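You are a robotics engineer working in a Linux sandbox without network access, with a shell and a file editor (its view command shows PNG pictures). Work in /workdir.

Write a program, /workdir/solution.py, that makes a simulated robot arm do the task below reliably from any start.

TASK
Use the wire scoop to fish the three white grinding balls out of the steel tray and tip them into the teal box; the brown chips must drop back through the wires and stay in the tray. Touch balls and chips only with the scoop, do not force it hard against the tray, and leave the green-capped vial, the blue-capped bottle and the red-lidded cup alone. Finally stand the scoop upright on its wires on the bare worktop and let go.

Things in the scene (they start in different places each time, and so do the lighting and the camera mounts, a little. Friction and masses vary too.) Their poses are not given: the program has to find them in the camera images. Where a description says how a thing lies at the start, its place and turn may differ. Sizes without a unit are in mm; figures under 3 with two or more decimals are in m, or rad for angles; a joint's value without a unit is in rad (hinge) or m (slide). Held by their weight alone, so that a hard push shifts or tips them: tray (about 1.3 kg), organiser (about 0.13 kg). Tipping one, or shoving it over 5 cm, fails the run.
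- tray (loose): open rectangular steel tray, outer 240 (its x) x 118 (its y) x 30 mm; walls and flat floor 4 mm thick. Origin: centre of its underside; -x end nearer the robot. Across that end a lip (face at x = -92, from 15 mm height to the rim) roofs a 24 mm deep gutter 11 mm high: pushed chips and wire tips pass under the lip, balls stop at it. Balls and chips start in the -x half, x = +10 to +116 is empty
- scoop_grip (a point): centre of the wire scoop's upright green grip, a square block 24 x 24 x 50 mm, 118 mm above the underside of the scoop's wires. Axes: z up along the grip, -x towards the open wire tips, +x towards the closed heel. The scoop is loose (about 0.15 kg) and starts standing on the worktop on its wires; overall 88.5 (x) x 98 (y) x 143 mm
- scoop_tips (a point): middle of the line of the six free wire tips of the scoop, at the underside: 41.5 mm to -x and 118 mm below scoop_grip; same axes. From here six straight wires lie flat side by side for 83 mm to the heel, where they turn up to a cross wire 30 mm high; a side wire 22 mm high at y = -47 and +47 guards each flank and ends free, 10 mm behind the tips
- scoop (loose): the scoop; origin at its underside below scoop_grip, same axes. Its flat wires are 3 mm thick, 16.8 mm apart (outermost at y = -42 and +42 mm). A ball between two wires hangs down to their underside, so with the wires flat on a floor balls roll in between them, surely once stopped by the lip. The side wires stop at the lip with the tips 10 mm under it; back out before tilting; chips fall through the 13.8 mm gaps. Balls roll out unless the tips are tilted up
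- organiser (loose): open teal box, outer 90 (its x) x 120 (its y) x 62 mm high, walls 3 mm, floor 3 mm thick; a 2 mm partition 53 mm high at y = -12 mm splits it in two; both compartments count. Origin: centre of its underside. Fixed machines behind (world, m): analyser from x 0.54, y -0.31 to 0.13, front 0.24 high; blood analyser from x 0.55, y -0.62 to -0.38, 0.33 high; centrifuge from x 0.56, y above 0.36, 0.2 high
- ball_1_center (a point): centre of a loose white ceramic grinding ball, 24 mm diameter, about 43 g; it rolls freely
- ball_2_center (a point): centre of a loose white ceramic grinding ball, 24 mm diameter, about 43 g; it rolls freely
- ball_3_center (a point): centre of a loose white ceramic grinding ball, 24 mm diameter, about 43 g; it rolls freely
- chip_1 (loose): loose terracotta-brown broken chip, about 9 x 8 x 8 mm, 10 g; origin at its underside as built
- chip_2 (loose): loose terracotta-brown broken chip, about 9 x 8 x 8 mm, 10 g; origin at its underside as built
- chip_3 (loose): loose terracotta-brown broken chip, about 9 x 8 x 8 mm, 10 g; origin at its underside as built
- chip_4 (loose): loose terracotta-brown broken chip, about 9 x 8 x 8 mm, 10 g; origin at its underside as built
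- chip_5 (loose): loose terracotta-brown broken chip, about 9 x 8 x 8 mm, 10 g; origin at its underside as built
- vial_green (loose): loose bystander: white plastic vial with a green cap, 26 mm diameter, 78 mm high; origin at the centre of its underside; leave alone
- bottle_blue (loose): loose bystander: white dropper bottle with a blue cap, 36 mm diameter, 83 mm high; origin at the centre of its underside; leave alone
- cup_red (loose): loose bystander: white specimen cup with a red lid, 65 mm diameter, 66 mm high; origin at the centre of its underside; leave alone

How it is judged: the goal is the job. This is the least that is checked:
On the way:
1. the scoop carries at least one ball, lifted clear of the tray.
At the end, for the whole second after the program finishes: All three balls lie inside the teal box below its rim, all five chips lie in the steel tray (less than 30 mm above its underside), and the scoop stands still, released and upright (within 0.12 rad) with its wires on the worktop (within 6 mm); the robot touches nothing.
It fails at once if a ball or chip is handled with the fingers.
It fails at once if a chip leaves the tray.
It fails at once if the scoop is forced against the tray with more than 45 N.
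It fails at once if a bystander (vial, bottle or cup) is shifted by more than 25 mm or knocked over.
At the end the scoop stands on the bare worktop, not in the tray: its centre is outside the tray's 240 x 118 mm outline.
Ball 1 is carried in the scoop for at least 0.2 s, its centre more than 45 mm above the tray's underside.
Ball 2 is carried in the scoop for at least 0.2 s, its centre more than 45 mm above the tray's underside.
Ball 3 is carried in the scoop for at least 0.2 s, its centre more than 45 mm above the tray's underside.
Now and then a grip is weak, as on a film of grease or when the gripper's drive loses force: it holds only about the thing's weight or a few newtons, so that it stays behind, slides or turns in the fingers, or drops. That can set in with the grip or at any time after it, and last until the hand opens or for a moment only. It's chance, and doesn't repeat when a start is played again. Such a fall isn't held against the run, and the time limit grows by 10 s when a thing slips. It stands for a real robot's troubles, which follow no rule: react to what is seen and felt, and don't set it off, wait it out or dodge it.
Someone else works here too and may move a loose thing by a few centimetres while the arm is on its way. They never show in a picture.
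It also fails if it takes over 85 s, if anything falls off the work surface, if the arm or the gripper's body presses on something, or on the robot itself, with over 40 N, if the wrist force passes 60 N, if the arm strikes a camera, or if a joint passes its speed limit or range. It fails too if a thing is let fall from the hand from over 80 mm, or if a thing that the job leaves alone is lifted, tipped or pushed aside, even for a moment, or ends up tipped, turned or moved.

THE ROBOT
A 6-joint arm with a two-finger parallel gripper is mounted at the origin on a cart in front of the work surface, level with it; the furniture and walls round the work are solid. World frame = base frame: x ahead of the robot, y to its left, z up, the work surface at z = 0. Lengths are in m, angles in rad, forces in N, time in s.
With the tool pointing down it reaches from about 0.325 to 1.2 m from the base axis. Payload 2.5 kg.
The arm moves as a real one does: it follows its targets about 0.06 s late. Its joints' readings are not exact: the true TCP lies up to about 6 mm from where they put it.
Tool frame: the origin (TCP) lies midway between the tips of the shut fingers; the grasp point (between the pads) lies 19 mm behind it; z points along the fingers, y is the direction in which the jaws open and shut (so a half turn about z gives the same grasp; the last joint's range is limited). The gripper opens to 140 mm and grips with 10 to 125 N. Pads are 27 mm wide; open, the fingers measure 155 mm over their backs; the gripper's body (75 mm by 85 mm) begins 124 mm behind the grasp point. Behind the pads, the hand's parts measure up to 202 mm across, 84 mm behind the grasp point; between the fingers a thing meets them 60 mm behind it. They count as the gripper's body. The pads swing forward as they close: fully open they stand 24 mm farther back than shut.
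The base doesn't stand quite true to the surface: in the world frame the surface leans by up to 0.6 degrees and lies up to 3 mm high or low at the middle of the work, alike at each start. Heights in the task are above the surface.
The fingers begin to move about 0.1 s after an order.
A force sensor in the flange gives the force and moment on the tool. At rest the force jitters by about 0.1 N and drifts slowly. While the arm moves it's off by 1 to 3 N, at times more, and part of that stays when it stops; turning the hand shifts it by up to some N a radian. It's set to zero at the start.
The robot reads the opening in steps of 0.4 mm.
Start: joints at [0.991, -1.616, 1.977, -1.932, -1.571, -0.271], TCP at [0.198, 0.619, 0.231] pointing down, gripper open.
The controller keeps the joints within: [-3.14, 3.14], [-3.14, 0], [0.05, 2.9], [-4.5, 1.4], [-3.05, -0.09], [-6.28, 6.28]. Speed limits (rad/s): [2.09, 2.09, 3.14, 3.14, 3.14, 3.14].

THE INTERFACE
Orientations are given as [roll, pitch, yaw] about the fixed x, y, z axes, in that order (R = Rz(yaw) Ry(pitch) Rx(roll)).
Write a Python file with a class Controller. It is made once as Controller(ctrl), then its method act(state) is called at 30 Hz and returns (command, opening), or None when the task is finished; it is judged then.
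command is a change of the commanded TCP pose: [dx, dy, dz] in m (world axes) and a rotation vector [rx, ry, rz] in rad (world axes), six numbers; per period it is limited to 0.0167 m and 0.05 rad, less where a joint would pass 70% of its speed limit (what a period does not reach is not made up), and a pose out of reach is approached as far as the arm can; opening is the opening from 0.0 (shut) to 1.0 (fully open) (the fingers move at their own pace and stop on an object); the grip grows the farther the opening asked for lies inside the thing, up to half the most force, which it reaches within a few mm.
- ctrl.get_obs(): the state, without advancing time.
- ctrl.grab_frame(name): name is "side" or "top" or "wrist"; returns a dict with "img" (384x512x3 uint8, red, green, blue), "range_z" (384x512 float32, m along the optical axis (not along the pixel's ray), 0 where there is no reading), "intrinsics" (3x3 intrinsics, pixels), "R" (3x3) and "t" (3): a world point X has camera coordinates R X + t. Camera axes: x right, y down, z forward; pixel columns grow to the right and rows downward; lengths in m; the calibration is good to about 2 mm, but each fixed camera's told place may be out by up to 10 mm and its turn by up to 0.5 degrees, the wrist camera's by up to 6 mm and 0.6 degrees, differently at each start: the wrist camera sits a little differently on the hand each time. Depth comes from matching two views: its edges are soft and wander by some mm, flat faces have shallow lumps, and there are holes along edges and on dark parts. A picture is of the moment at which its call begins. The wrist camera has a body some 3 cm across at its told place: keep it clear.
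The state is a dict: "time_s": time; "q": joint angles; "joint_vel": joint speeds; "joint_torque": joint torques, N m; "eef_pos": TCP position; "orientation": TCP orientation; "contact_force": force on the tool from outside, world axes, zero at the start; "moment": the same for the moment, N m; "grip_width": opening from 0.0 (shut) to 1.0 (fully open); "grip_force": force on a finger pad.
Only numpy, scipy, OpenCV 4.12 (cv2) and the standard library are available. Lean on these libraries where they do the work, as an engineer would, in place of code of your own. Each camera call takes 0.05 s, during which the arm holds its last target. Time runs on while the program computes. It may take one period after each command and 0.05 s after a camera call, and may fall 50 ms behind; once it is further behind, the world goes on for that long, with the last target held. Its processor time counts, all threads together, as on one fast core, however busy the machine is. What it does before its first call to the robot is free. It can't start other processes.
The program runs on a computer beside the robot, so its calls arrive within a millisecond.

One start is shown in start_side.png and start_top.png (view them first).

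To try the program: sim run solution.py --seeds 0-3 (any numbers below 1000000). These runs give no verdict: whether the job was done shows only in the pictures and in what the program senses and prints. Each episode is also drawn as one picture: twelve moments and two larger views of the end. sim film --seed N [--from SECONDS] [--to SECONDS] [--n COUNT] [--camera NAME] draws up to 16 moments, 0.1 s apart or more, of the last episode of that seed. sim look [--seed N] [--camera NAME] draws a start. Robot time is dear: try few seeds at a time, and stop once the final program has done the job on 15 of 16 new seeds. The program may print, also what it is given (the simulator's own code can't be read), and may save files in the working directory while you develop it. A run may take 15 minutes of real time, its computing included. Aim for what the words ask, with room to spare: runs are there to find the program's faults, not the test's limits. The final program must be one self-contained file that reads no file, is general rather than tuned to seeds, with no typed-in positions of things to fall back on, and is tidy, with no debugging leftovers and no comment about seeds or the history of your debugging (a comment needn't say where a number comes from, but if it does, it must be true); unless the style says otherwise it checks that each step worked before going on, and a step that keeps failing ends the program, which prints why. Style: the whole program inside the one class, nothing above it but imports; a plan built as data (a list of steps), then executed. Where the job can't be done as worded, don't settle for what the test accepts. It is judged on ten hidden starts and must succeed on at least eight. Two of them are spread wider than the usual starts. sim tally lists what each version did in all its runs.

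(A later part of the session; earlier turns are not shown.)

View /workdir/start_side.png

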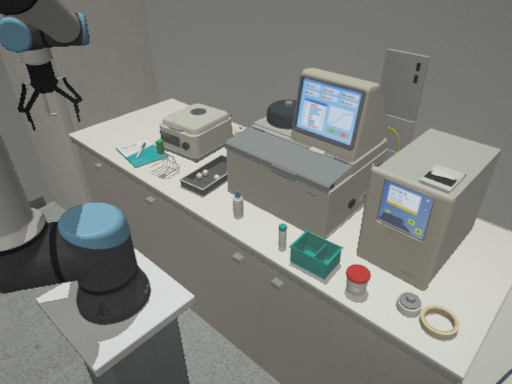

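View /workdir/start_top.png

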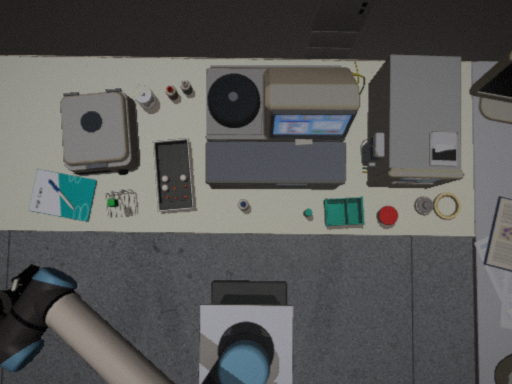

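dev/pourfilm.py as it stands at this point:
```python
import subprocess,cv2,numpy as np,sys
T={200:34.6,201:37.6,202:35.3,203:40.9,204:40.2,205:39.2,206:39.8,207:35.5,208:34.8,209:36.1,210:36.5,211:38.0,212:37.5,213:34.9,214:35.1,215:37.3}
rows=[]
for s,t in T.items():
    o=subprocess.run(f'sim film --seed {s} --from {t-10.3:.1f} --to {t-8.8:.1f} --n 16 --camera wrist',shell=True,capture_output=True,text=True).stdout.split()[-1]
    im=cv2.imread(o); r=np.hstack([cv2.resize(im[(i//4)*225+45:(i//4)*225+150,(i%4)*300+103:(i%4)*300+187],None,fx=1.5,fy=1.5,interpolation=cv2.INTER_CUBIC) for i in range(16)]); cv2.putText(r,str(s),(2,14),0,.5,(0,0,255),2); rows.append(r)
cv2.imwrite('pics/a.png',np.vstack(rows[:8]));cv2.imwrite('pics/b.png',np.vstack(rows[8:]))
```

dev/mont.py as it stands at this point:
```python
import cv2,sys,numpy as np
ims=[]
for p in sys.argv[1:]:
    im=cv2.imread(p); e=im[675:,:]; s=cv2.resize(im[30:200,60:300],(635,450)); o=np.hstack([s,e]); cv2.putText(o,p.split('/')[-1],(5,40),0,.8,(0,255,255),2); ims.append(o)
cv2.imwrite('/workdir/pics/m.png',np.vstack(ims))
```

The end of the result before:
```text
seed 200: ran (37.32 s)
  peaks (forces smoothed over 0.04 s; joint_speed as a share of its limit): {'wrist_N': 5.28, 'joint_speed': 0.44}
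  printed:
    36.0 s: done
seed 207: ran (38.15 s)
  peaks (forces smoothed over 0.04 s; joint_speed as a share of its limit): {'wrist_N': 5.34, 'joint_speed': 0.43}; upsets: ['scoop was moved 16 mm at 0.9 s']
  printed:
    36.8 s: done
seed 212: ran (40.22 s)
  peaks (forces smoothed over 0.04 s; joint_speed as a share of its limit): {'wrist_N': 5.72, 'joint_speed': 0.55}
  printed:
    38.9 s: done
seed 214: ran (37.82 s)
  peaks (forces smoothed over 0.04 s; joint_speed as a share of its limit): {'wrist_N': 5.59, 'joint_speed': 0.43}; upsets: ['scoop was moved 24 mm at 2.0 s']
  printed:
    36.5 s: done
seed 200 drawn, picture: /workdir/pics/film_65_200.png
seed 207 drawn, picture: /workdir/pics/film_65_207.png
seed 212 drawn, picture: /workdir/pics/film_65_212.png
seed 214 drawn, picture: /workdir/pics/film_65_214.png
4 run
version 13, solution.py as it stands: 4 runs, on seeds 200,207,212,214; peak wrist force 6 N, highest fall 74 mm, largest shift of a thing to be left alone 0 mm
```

```bash
cd /workdir; sed -i 's/^T=.*/T={200:36.0,207:36.8,212:38.9,214:36.5}/; s/t-10.3/t-10.1/; s/t-8.8/t-8.6/; s/;cv2.imwrite(.pics.b.png.*//' dev/pourfilm.py; python3 dev/pourfilm.py
```

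View /workdir/pics/a.png

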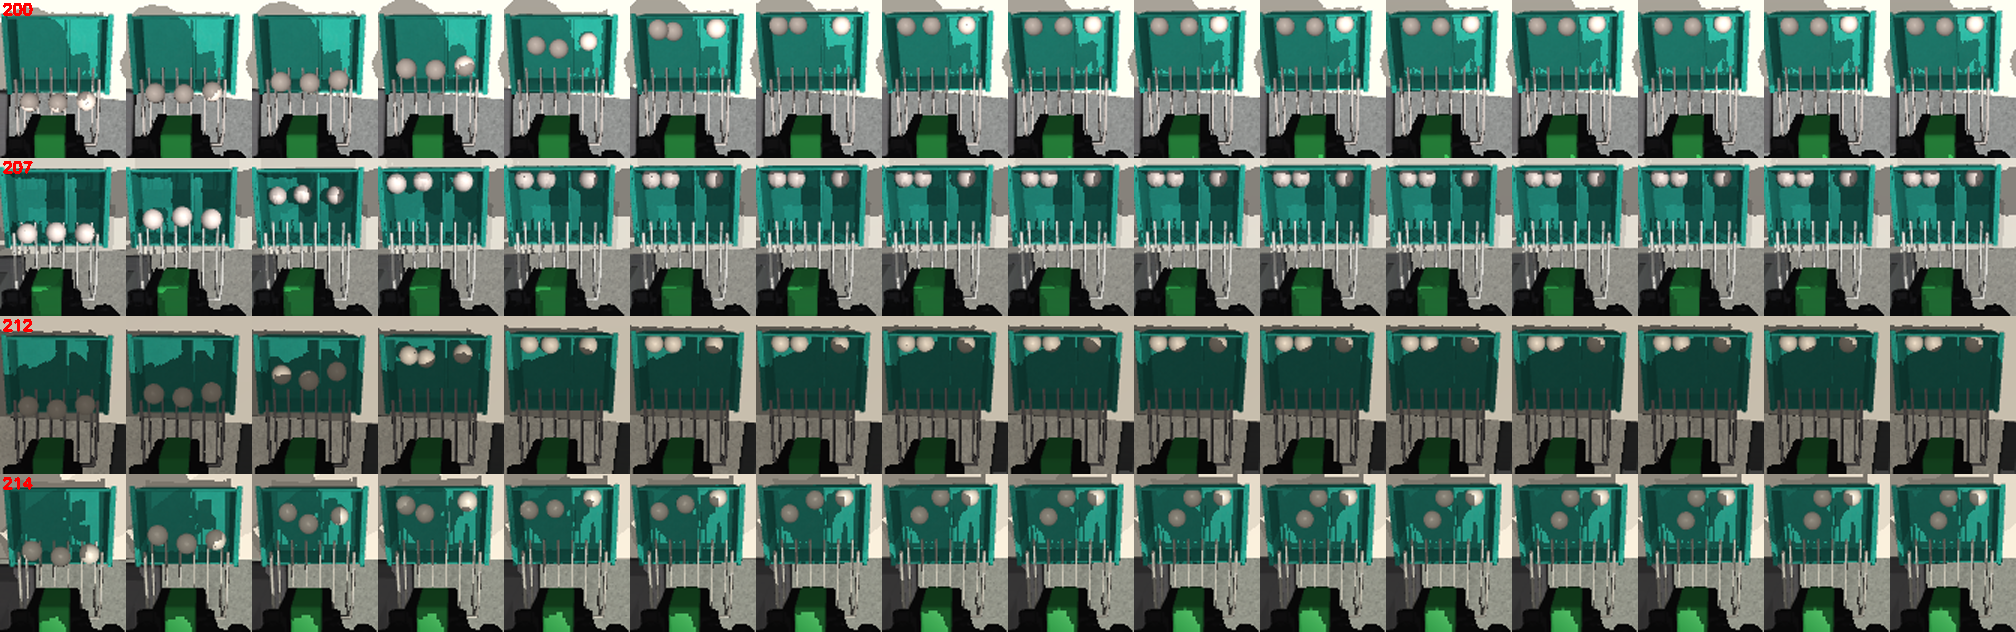

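```bash
cd /workdir; sim run solution.py --seeds 300-307 | grep -v drawn; sim tally | tail -1; cd dev; F=$(ls -t ../pics/film_* | head -8|sort); python3 mont.py $(echo "$F"|head -4); cp ../pics/m.png ../pics/m1.png;  python3 mont.py $(echo "$F"|tail -4)
```

View /workdir/pics/m1.png

View /workdir/pics/m.png

```text
seed 300: ran (38.33 s)
  peaks (forces smoothed over 0.04 s; joint_speed as a share of its limit): {'wrist_N': 4.89, 'joint_speed': 0.43}; upsets: ['scoop was moved 15 mm at 3.2 s']
  printed:
    37.0 s: done
seed 301: ran (37.95 s)
  peaks (forces smoothed over 0.04 s; joint_speed as a share of its limit): {'wrist_N': 5.05, 'joint_speed': 0.43}; upsets: ['scoop was moved 23 mm at 1.6 s']
  printed:
    36.6 s: done
seed 302: ran (40.72 s)
  peaks (forces smoothed over 0.04 s; joint_speed as a share of its limit): {'wrist_N': 5.93, 'joint_speed': 0.54}; upsets: ['scoop was moved 35 mm at 3.1 s']
  printed:
    39.4 s: done
seed 303: ran (41.02 s)
  peaks (forces smoothed over 0.04 s; joint_speed as a share of its limit): {'wrist_N': 5.1, 'joint_speed': 0.57}
  printed:
    10.3 s, enter_tray: the grip has gone weak
    39.7 s: done
seed 304: ran (40.58 s)
  peaks (forces smoothed over 0.04 s; joint_speed as a share of its limit): {'wrist_N': 5.12, 'joint_speed': 0.55}
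  printed:
    39.2 s: done
seed 305: ran (37.95 s)
  peaks (forces smoothed over 0.04 s; joint_speed as a share of its limit): {'wrist_N': 5.19, 'joint_speed': 0.44}; upsets: ['scoop was moved 32 mm at 1.2 s']
  printed:
    36.6 s: done
seed 306: ran (37.52 s)
  peaks (forces smoothed over 0.04 s; joint_speed as a share of its limit): {'wrist_N': 5.39, 'joint_speed': 0.45}; upsets: ['scoop was moved 31 mm at 1.2 s']
  printed:
    36.2 s: done
seed 307: ran (37.82 s)
  peaks (forces smoothed over 0.04 s; joint_speed as a share of its limit): {'wrist_N': 5.14, 'joint_speed': 0.42}
  printed:
    36.5 s: done
8 run
version 13, solution.py as it stands: 12 runs, on seeds 200,207,212,214,300-307; peak wrist force 6 N, highest fall 74 mm, largest shift of a thing to be left alone 0 mm
```

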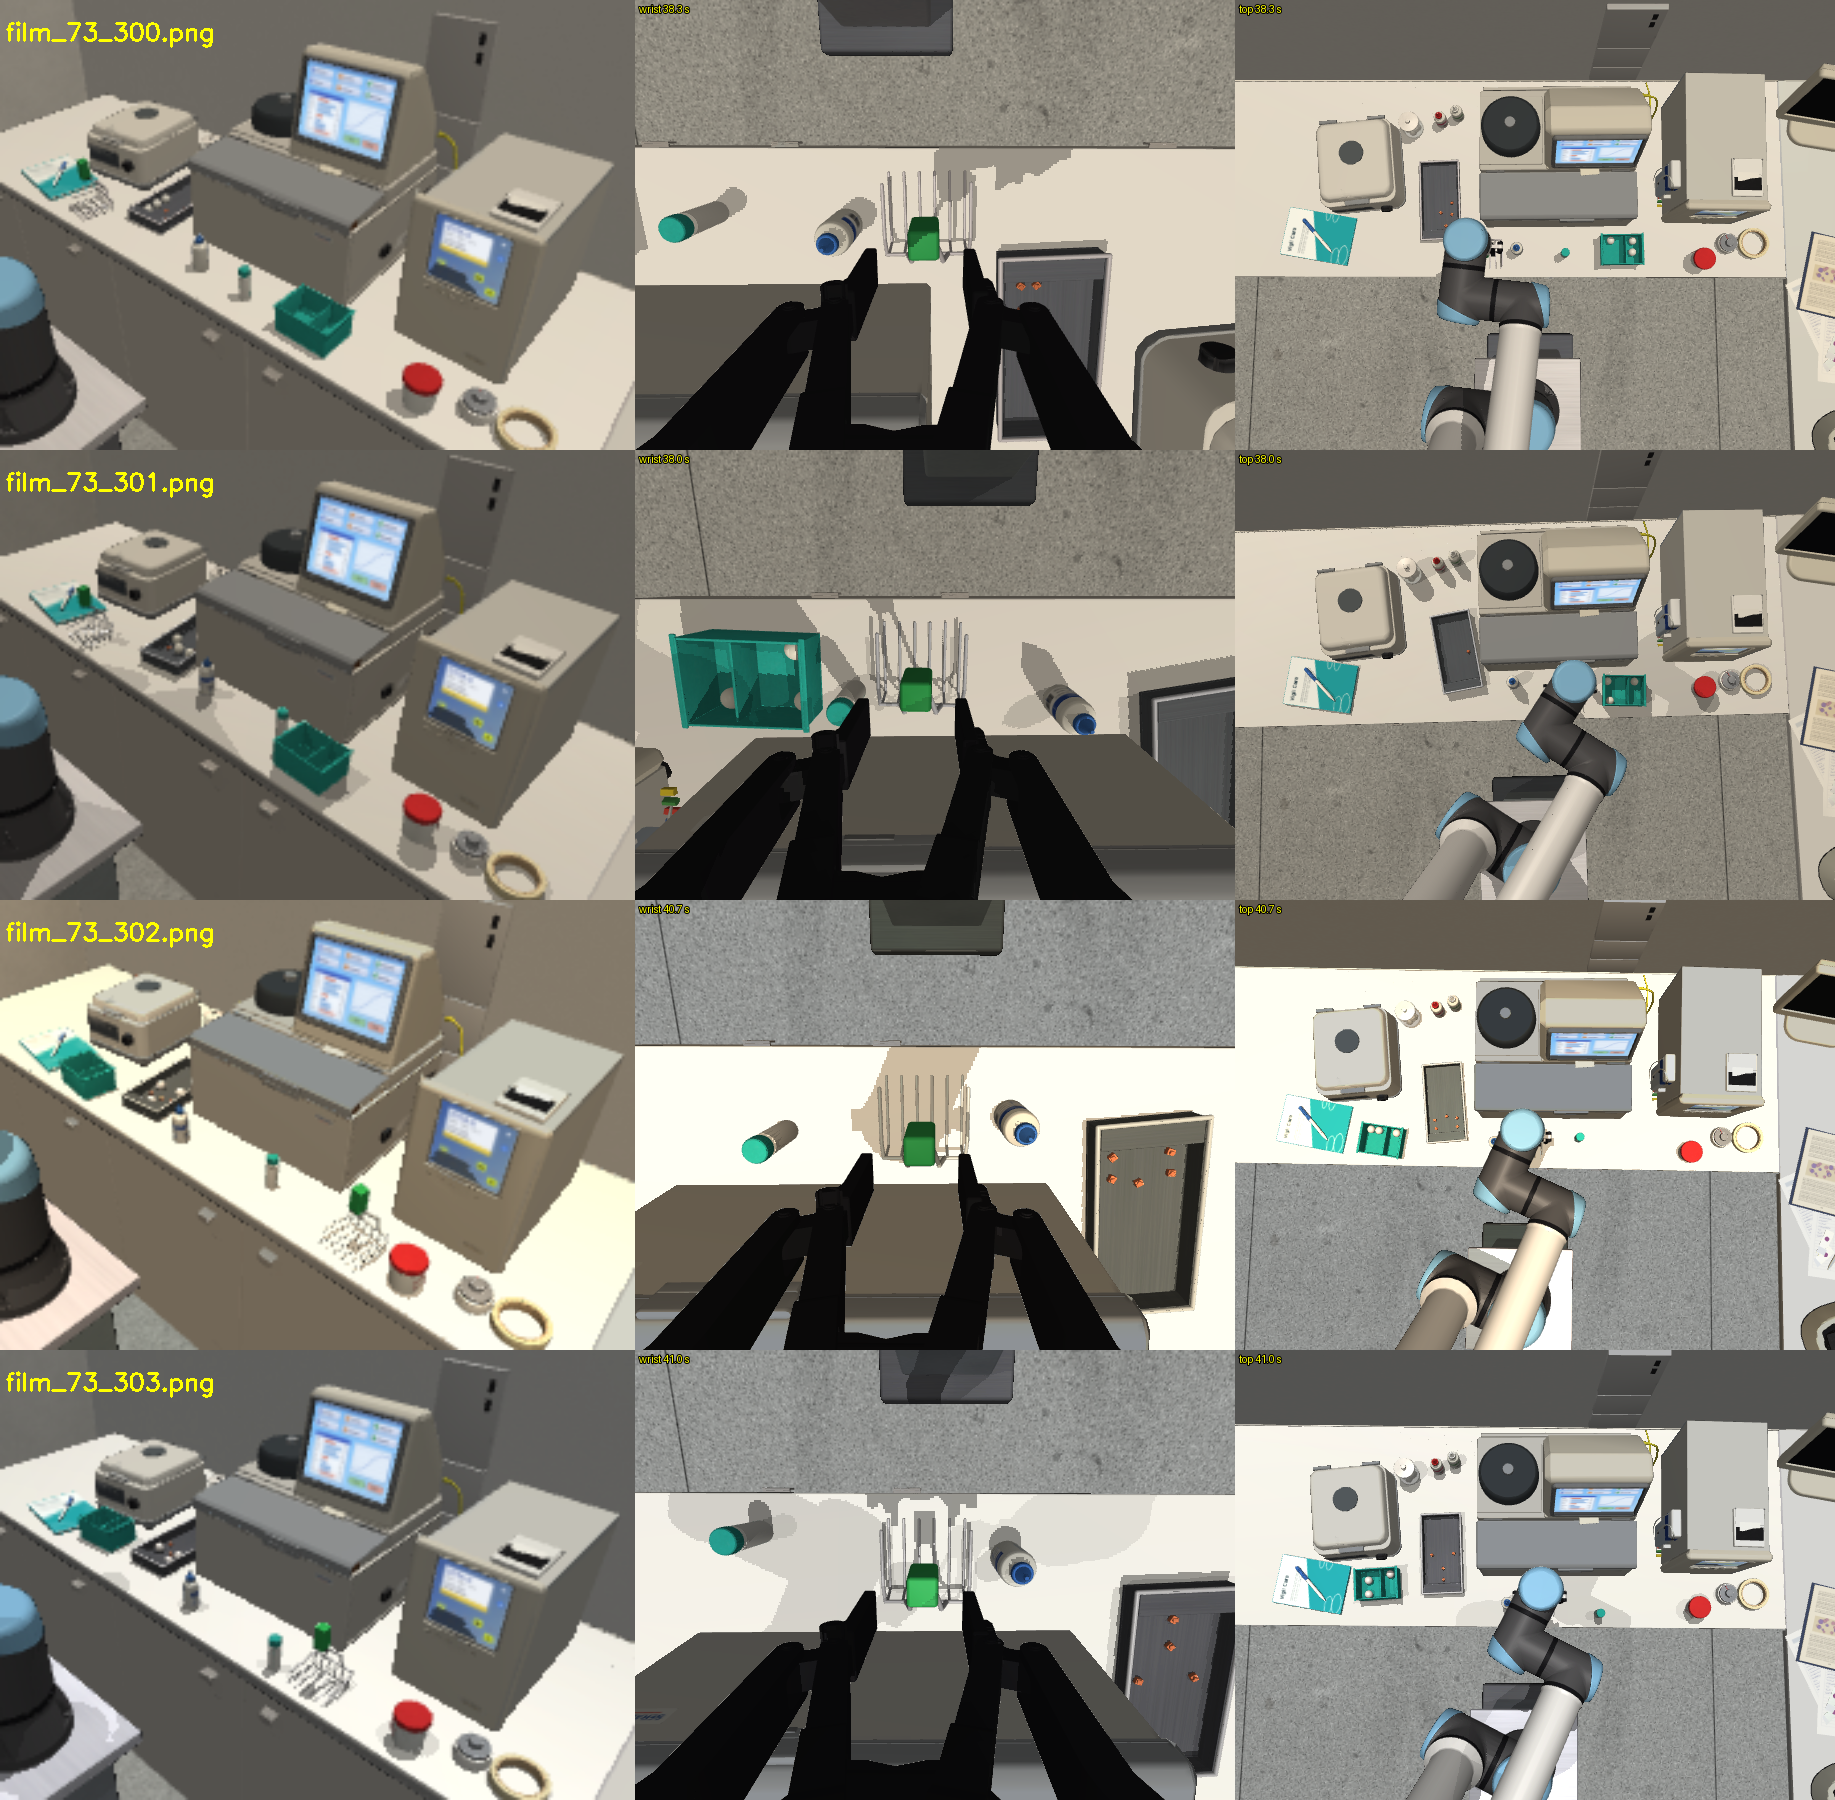

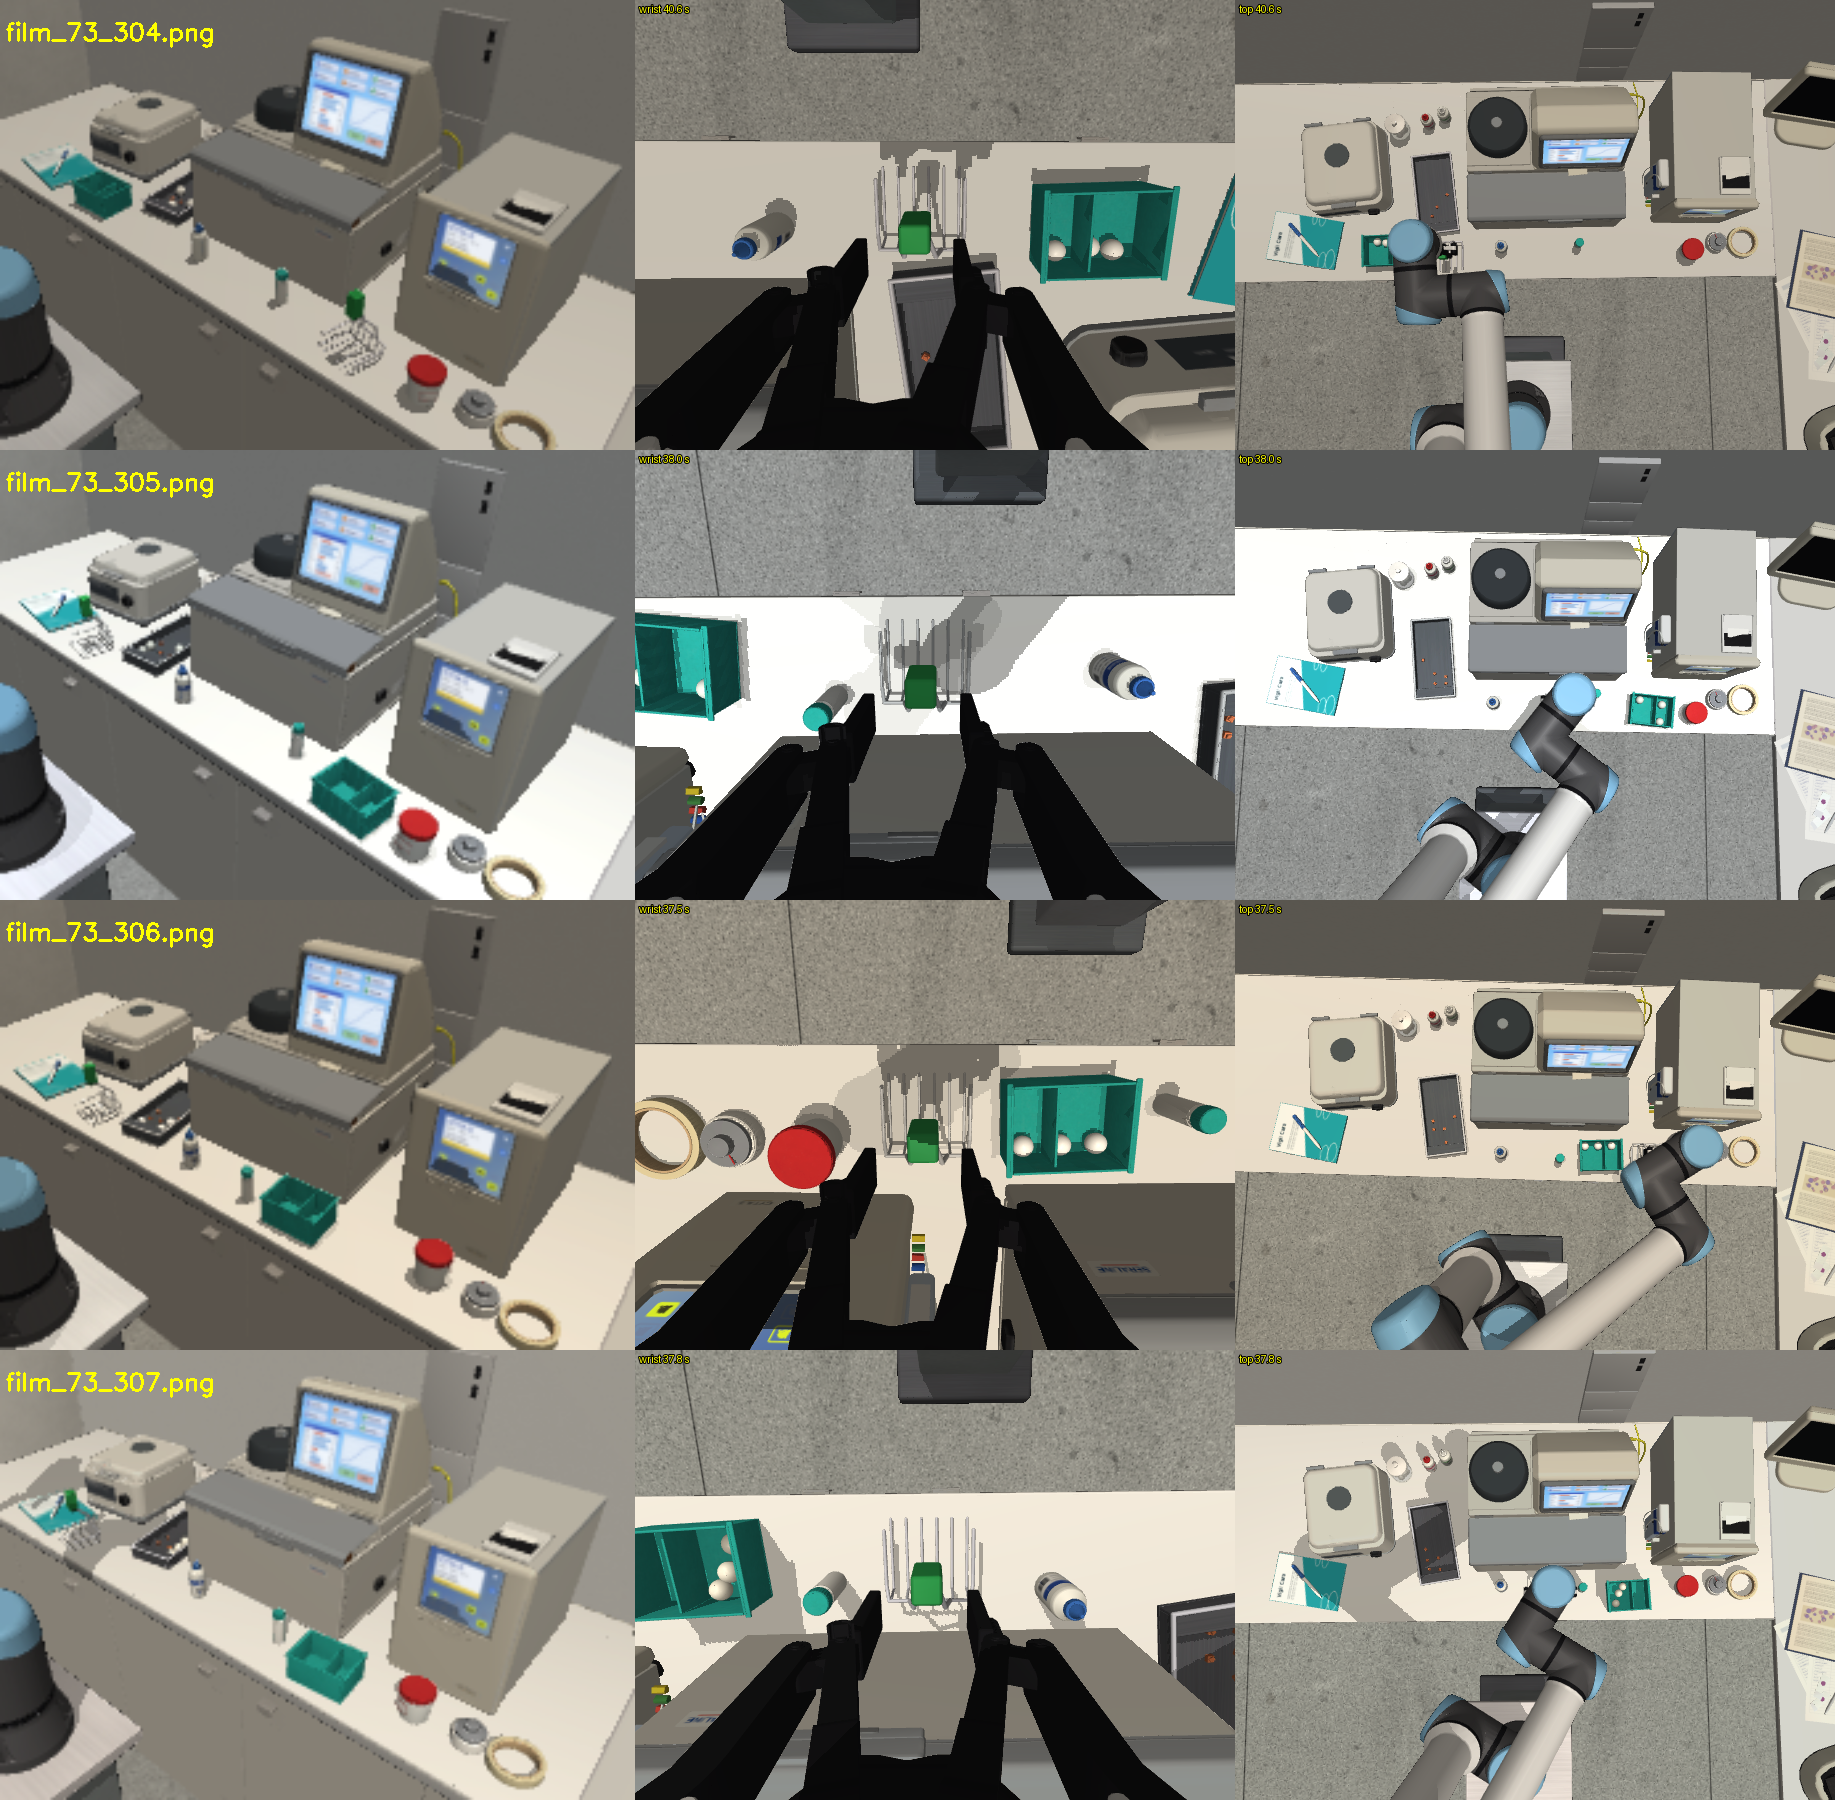

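```bash
cd /workdir; P=$(sim film --seed 301 --from 11 --to 19.5 --n 16 --camera wrist | awk '{print $NF}'); python3 - $P <<'E'
import cv2,sys,numpy as np
im=cv2.imread(sys.argv[1]); t=[cv2.resize(im[(i//4)*225+8:(i//4)*225+150,(i%4)*300+100:(i%4)*300+190],None,fx=2.6,fy=2.6,interpolation=cv2.INTER_CUBIC) for i in range(16)]
cv2.imwrite('pics/a.png',np.vstack([np.hstack(t[:8]),np.hstack(t[8:])]))
E
sim run solution.py --seeds 308-315 | grep -v drawn; sim tally | tail -1; cd dev; F=$(ls -t ../pics/film_* | head -8|sort); python3 mont.py $(echo "$F"|head -4); cp ../pics/m.png ../pics/m1.png;  python3 mont.py $(echo "$F"|tail -4)
```

View /workdir/pics/a.png

View /workdir/pics/m1.png

View /workdir/pics/m.png

```text
seed 308: ran (40.58 s)
  peaks (forces smoothed over 0.04 s; joint_speed as a share of its limit): {'wrist_N': 5.11, 'joint_speed': 0.56}; upsets: ['scoop was moved 21 mm at 3.0 s']
  printed:
    39.2 s: done
seed 309: ran (51.3 s)
  peaks (forces smoothed over 0.04 s; joint_speed as a share of its limit): {'wrist_N': 5.38, 'joint_speed': 0.54}
  printed:
    19.3 s, carry: the grip has gone weak
    50.0 s: done
seed 310: ran (36.68 s)
  peaks (forces smoothed over 0.04 s; joint_speed as a share of its limit): {'wrist_N': 5.28, 'joint_speed': 0.44}
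  printed:
    35.3 s: done
seed 311: ran (39.53 s)
  peaks (forces smoothed over 0.04 s; joint_speed as a share of its limit): {'wrist_N': 5.57, 'joint_speed': 0.43}
  printed:
    5.6 s, take_scoop: the grip has gone weak
    38.2 s: done
seed 312: ran (48.38 s)
  peaks (forces smoothed over 0.04 s; joint_speed as a share of its limit): {'wrist_N': 5.38, 'joint_speed': 0.58}; upsets: ['scoop was moved 31 mm at 3.9 s']
  printed:
    8.2 s, enter_tray: the grip has gone weak
    18.0 s, enter_tray: the grip has gone weak
    47.0 s: done
seed 313: ran (37.88 s)
  peaks (forces smoothed over 0.04 s; joint_speed as a share of its limit): {'wrist_N': 6.25, 'joint_speed': 0.45}; upsets: ['scoop was moved 16 mm at 1.4 s']
  printed:
    36.5 s: done
seed 314: ran (39.78 s)
  peaks (forces smoothed over 0.04 s; joint_speed as a share of its limit): {'wrist_N': 6.19, 'joint_speed': 0.55}; upsets: ['scoop was moved 18 mm at 3.3 s']
  printed:
    38.4 s: done
seed 315: ran (47.35 s)
  peaks (forces smoothed over 0.04 s; joint_speed as a share of its limit): {'wrist_N': 5.62, 'joint_speed': 0.56}
  printed:
    6.2 s, take_scoop: the grip has gone weak
    8.2 s, raise_scoop: the grip has gone weak
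    46.0 s: done
8 run
version 13, solution.py as it stands: 20 runs, on seeds 200,207,212,214,300-315; peak wrist force 6 N, highest fall 74 mm, largest shift of a thing to be left alone 0 mm
```

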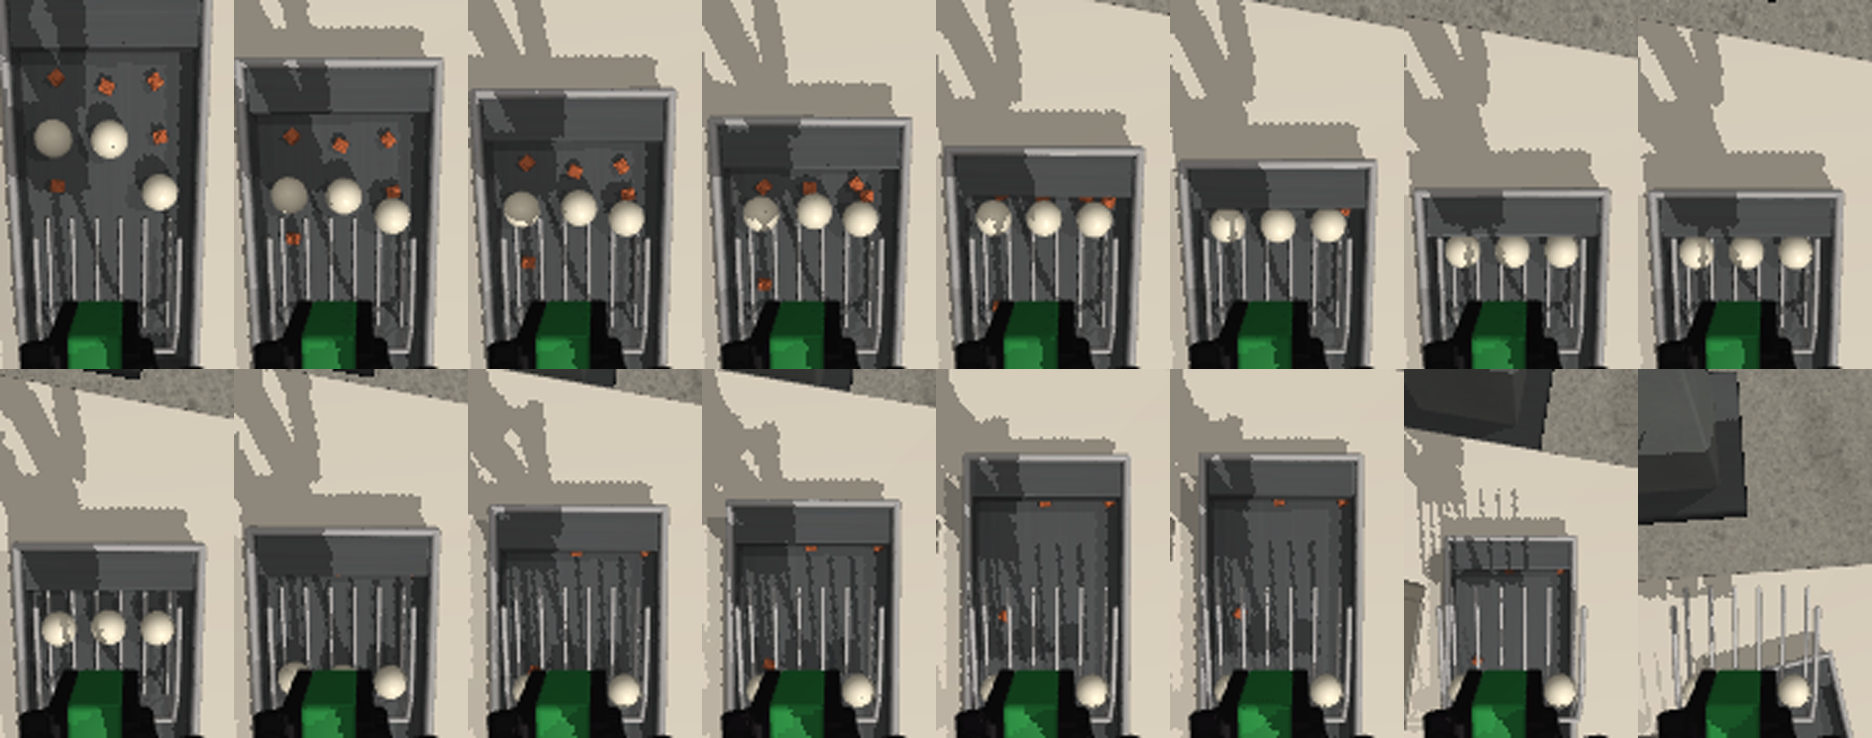

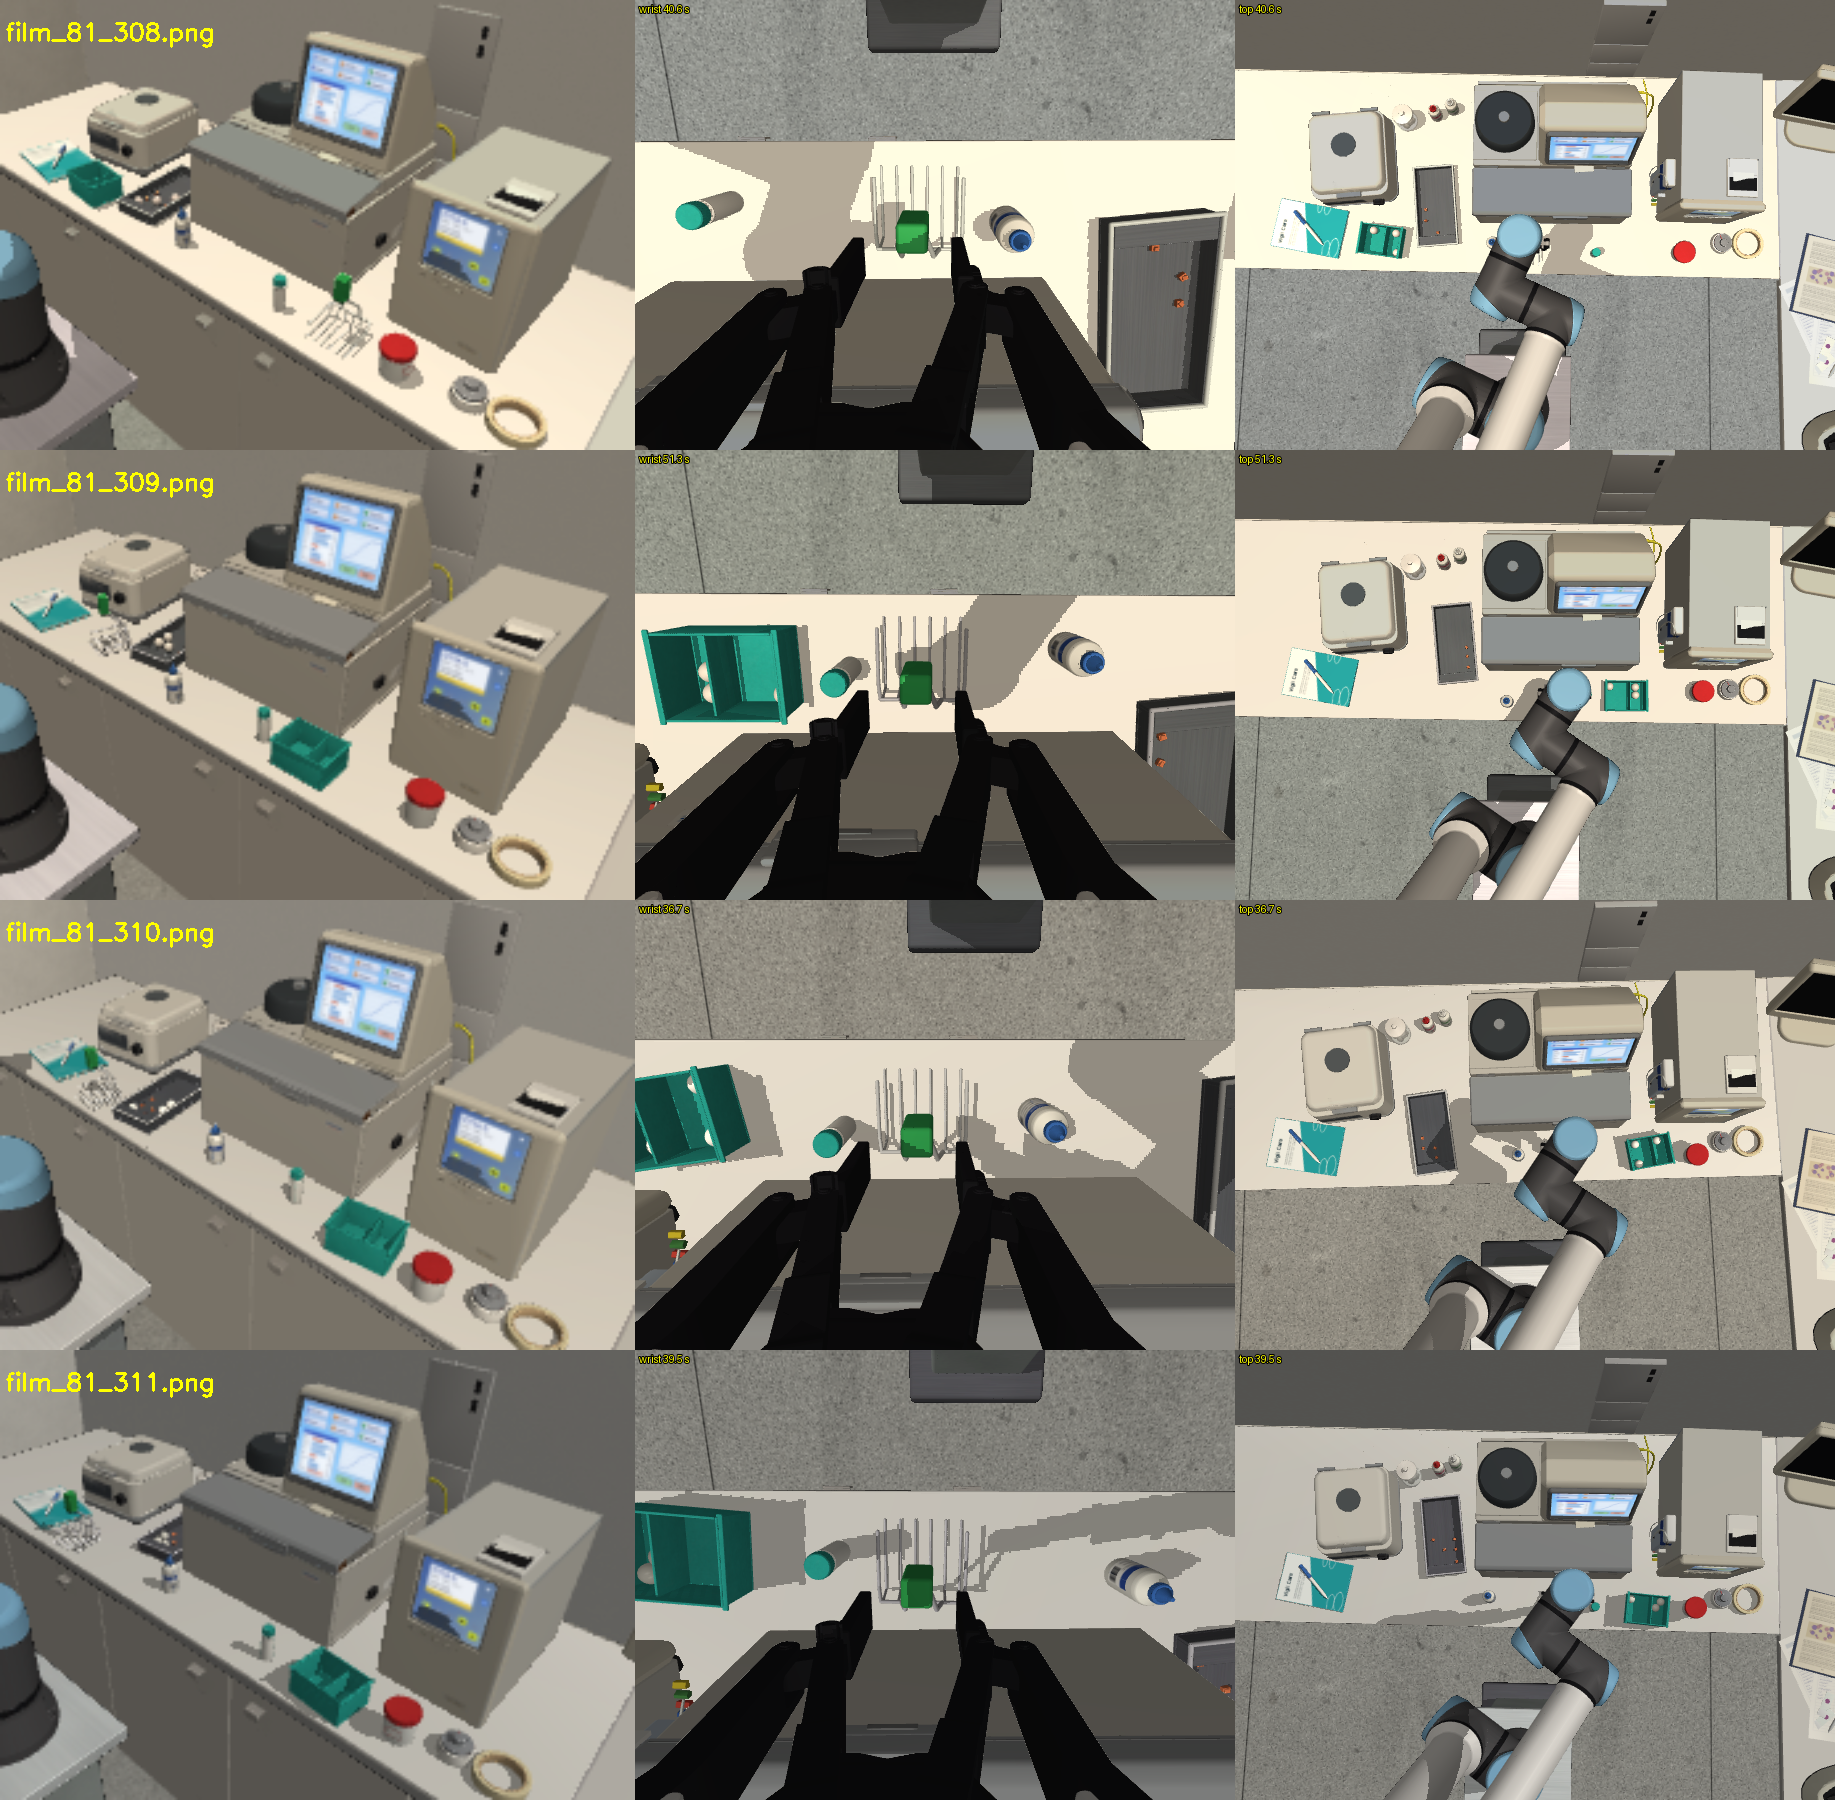

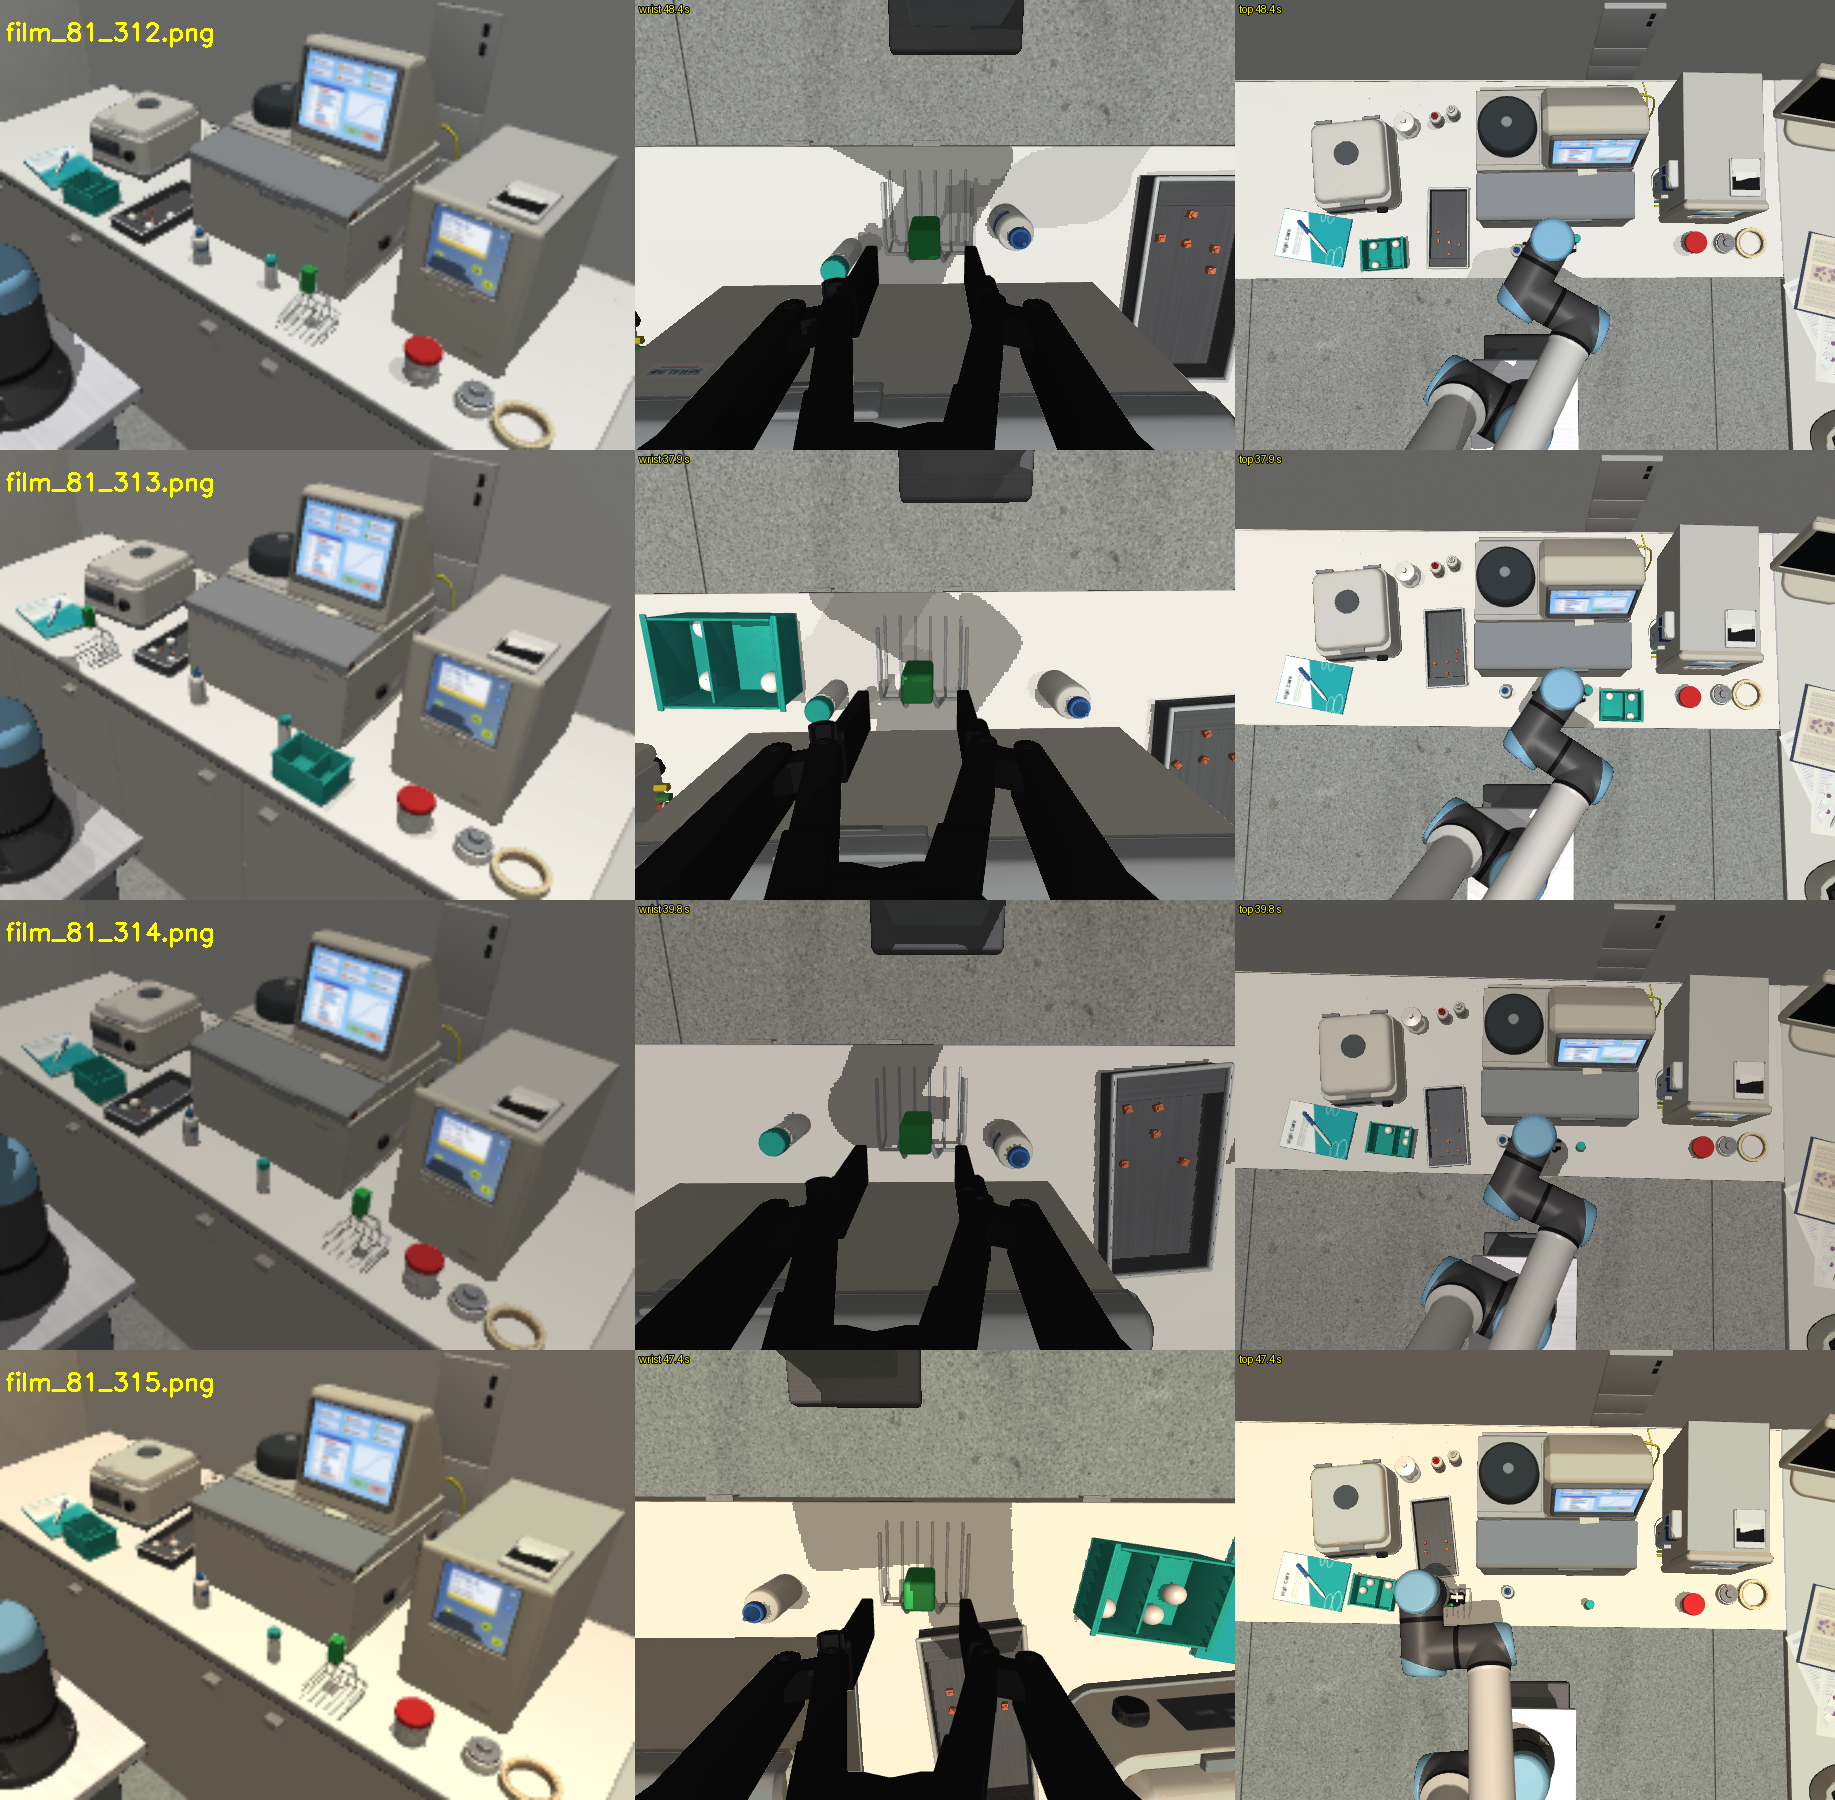

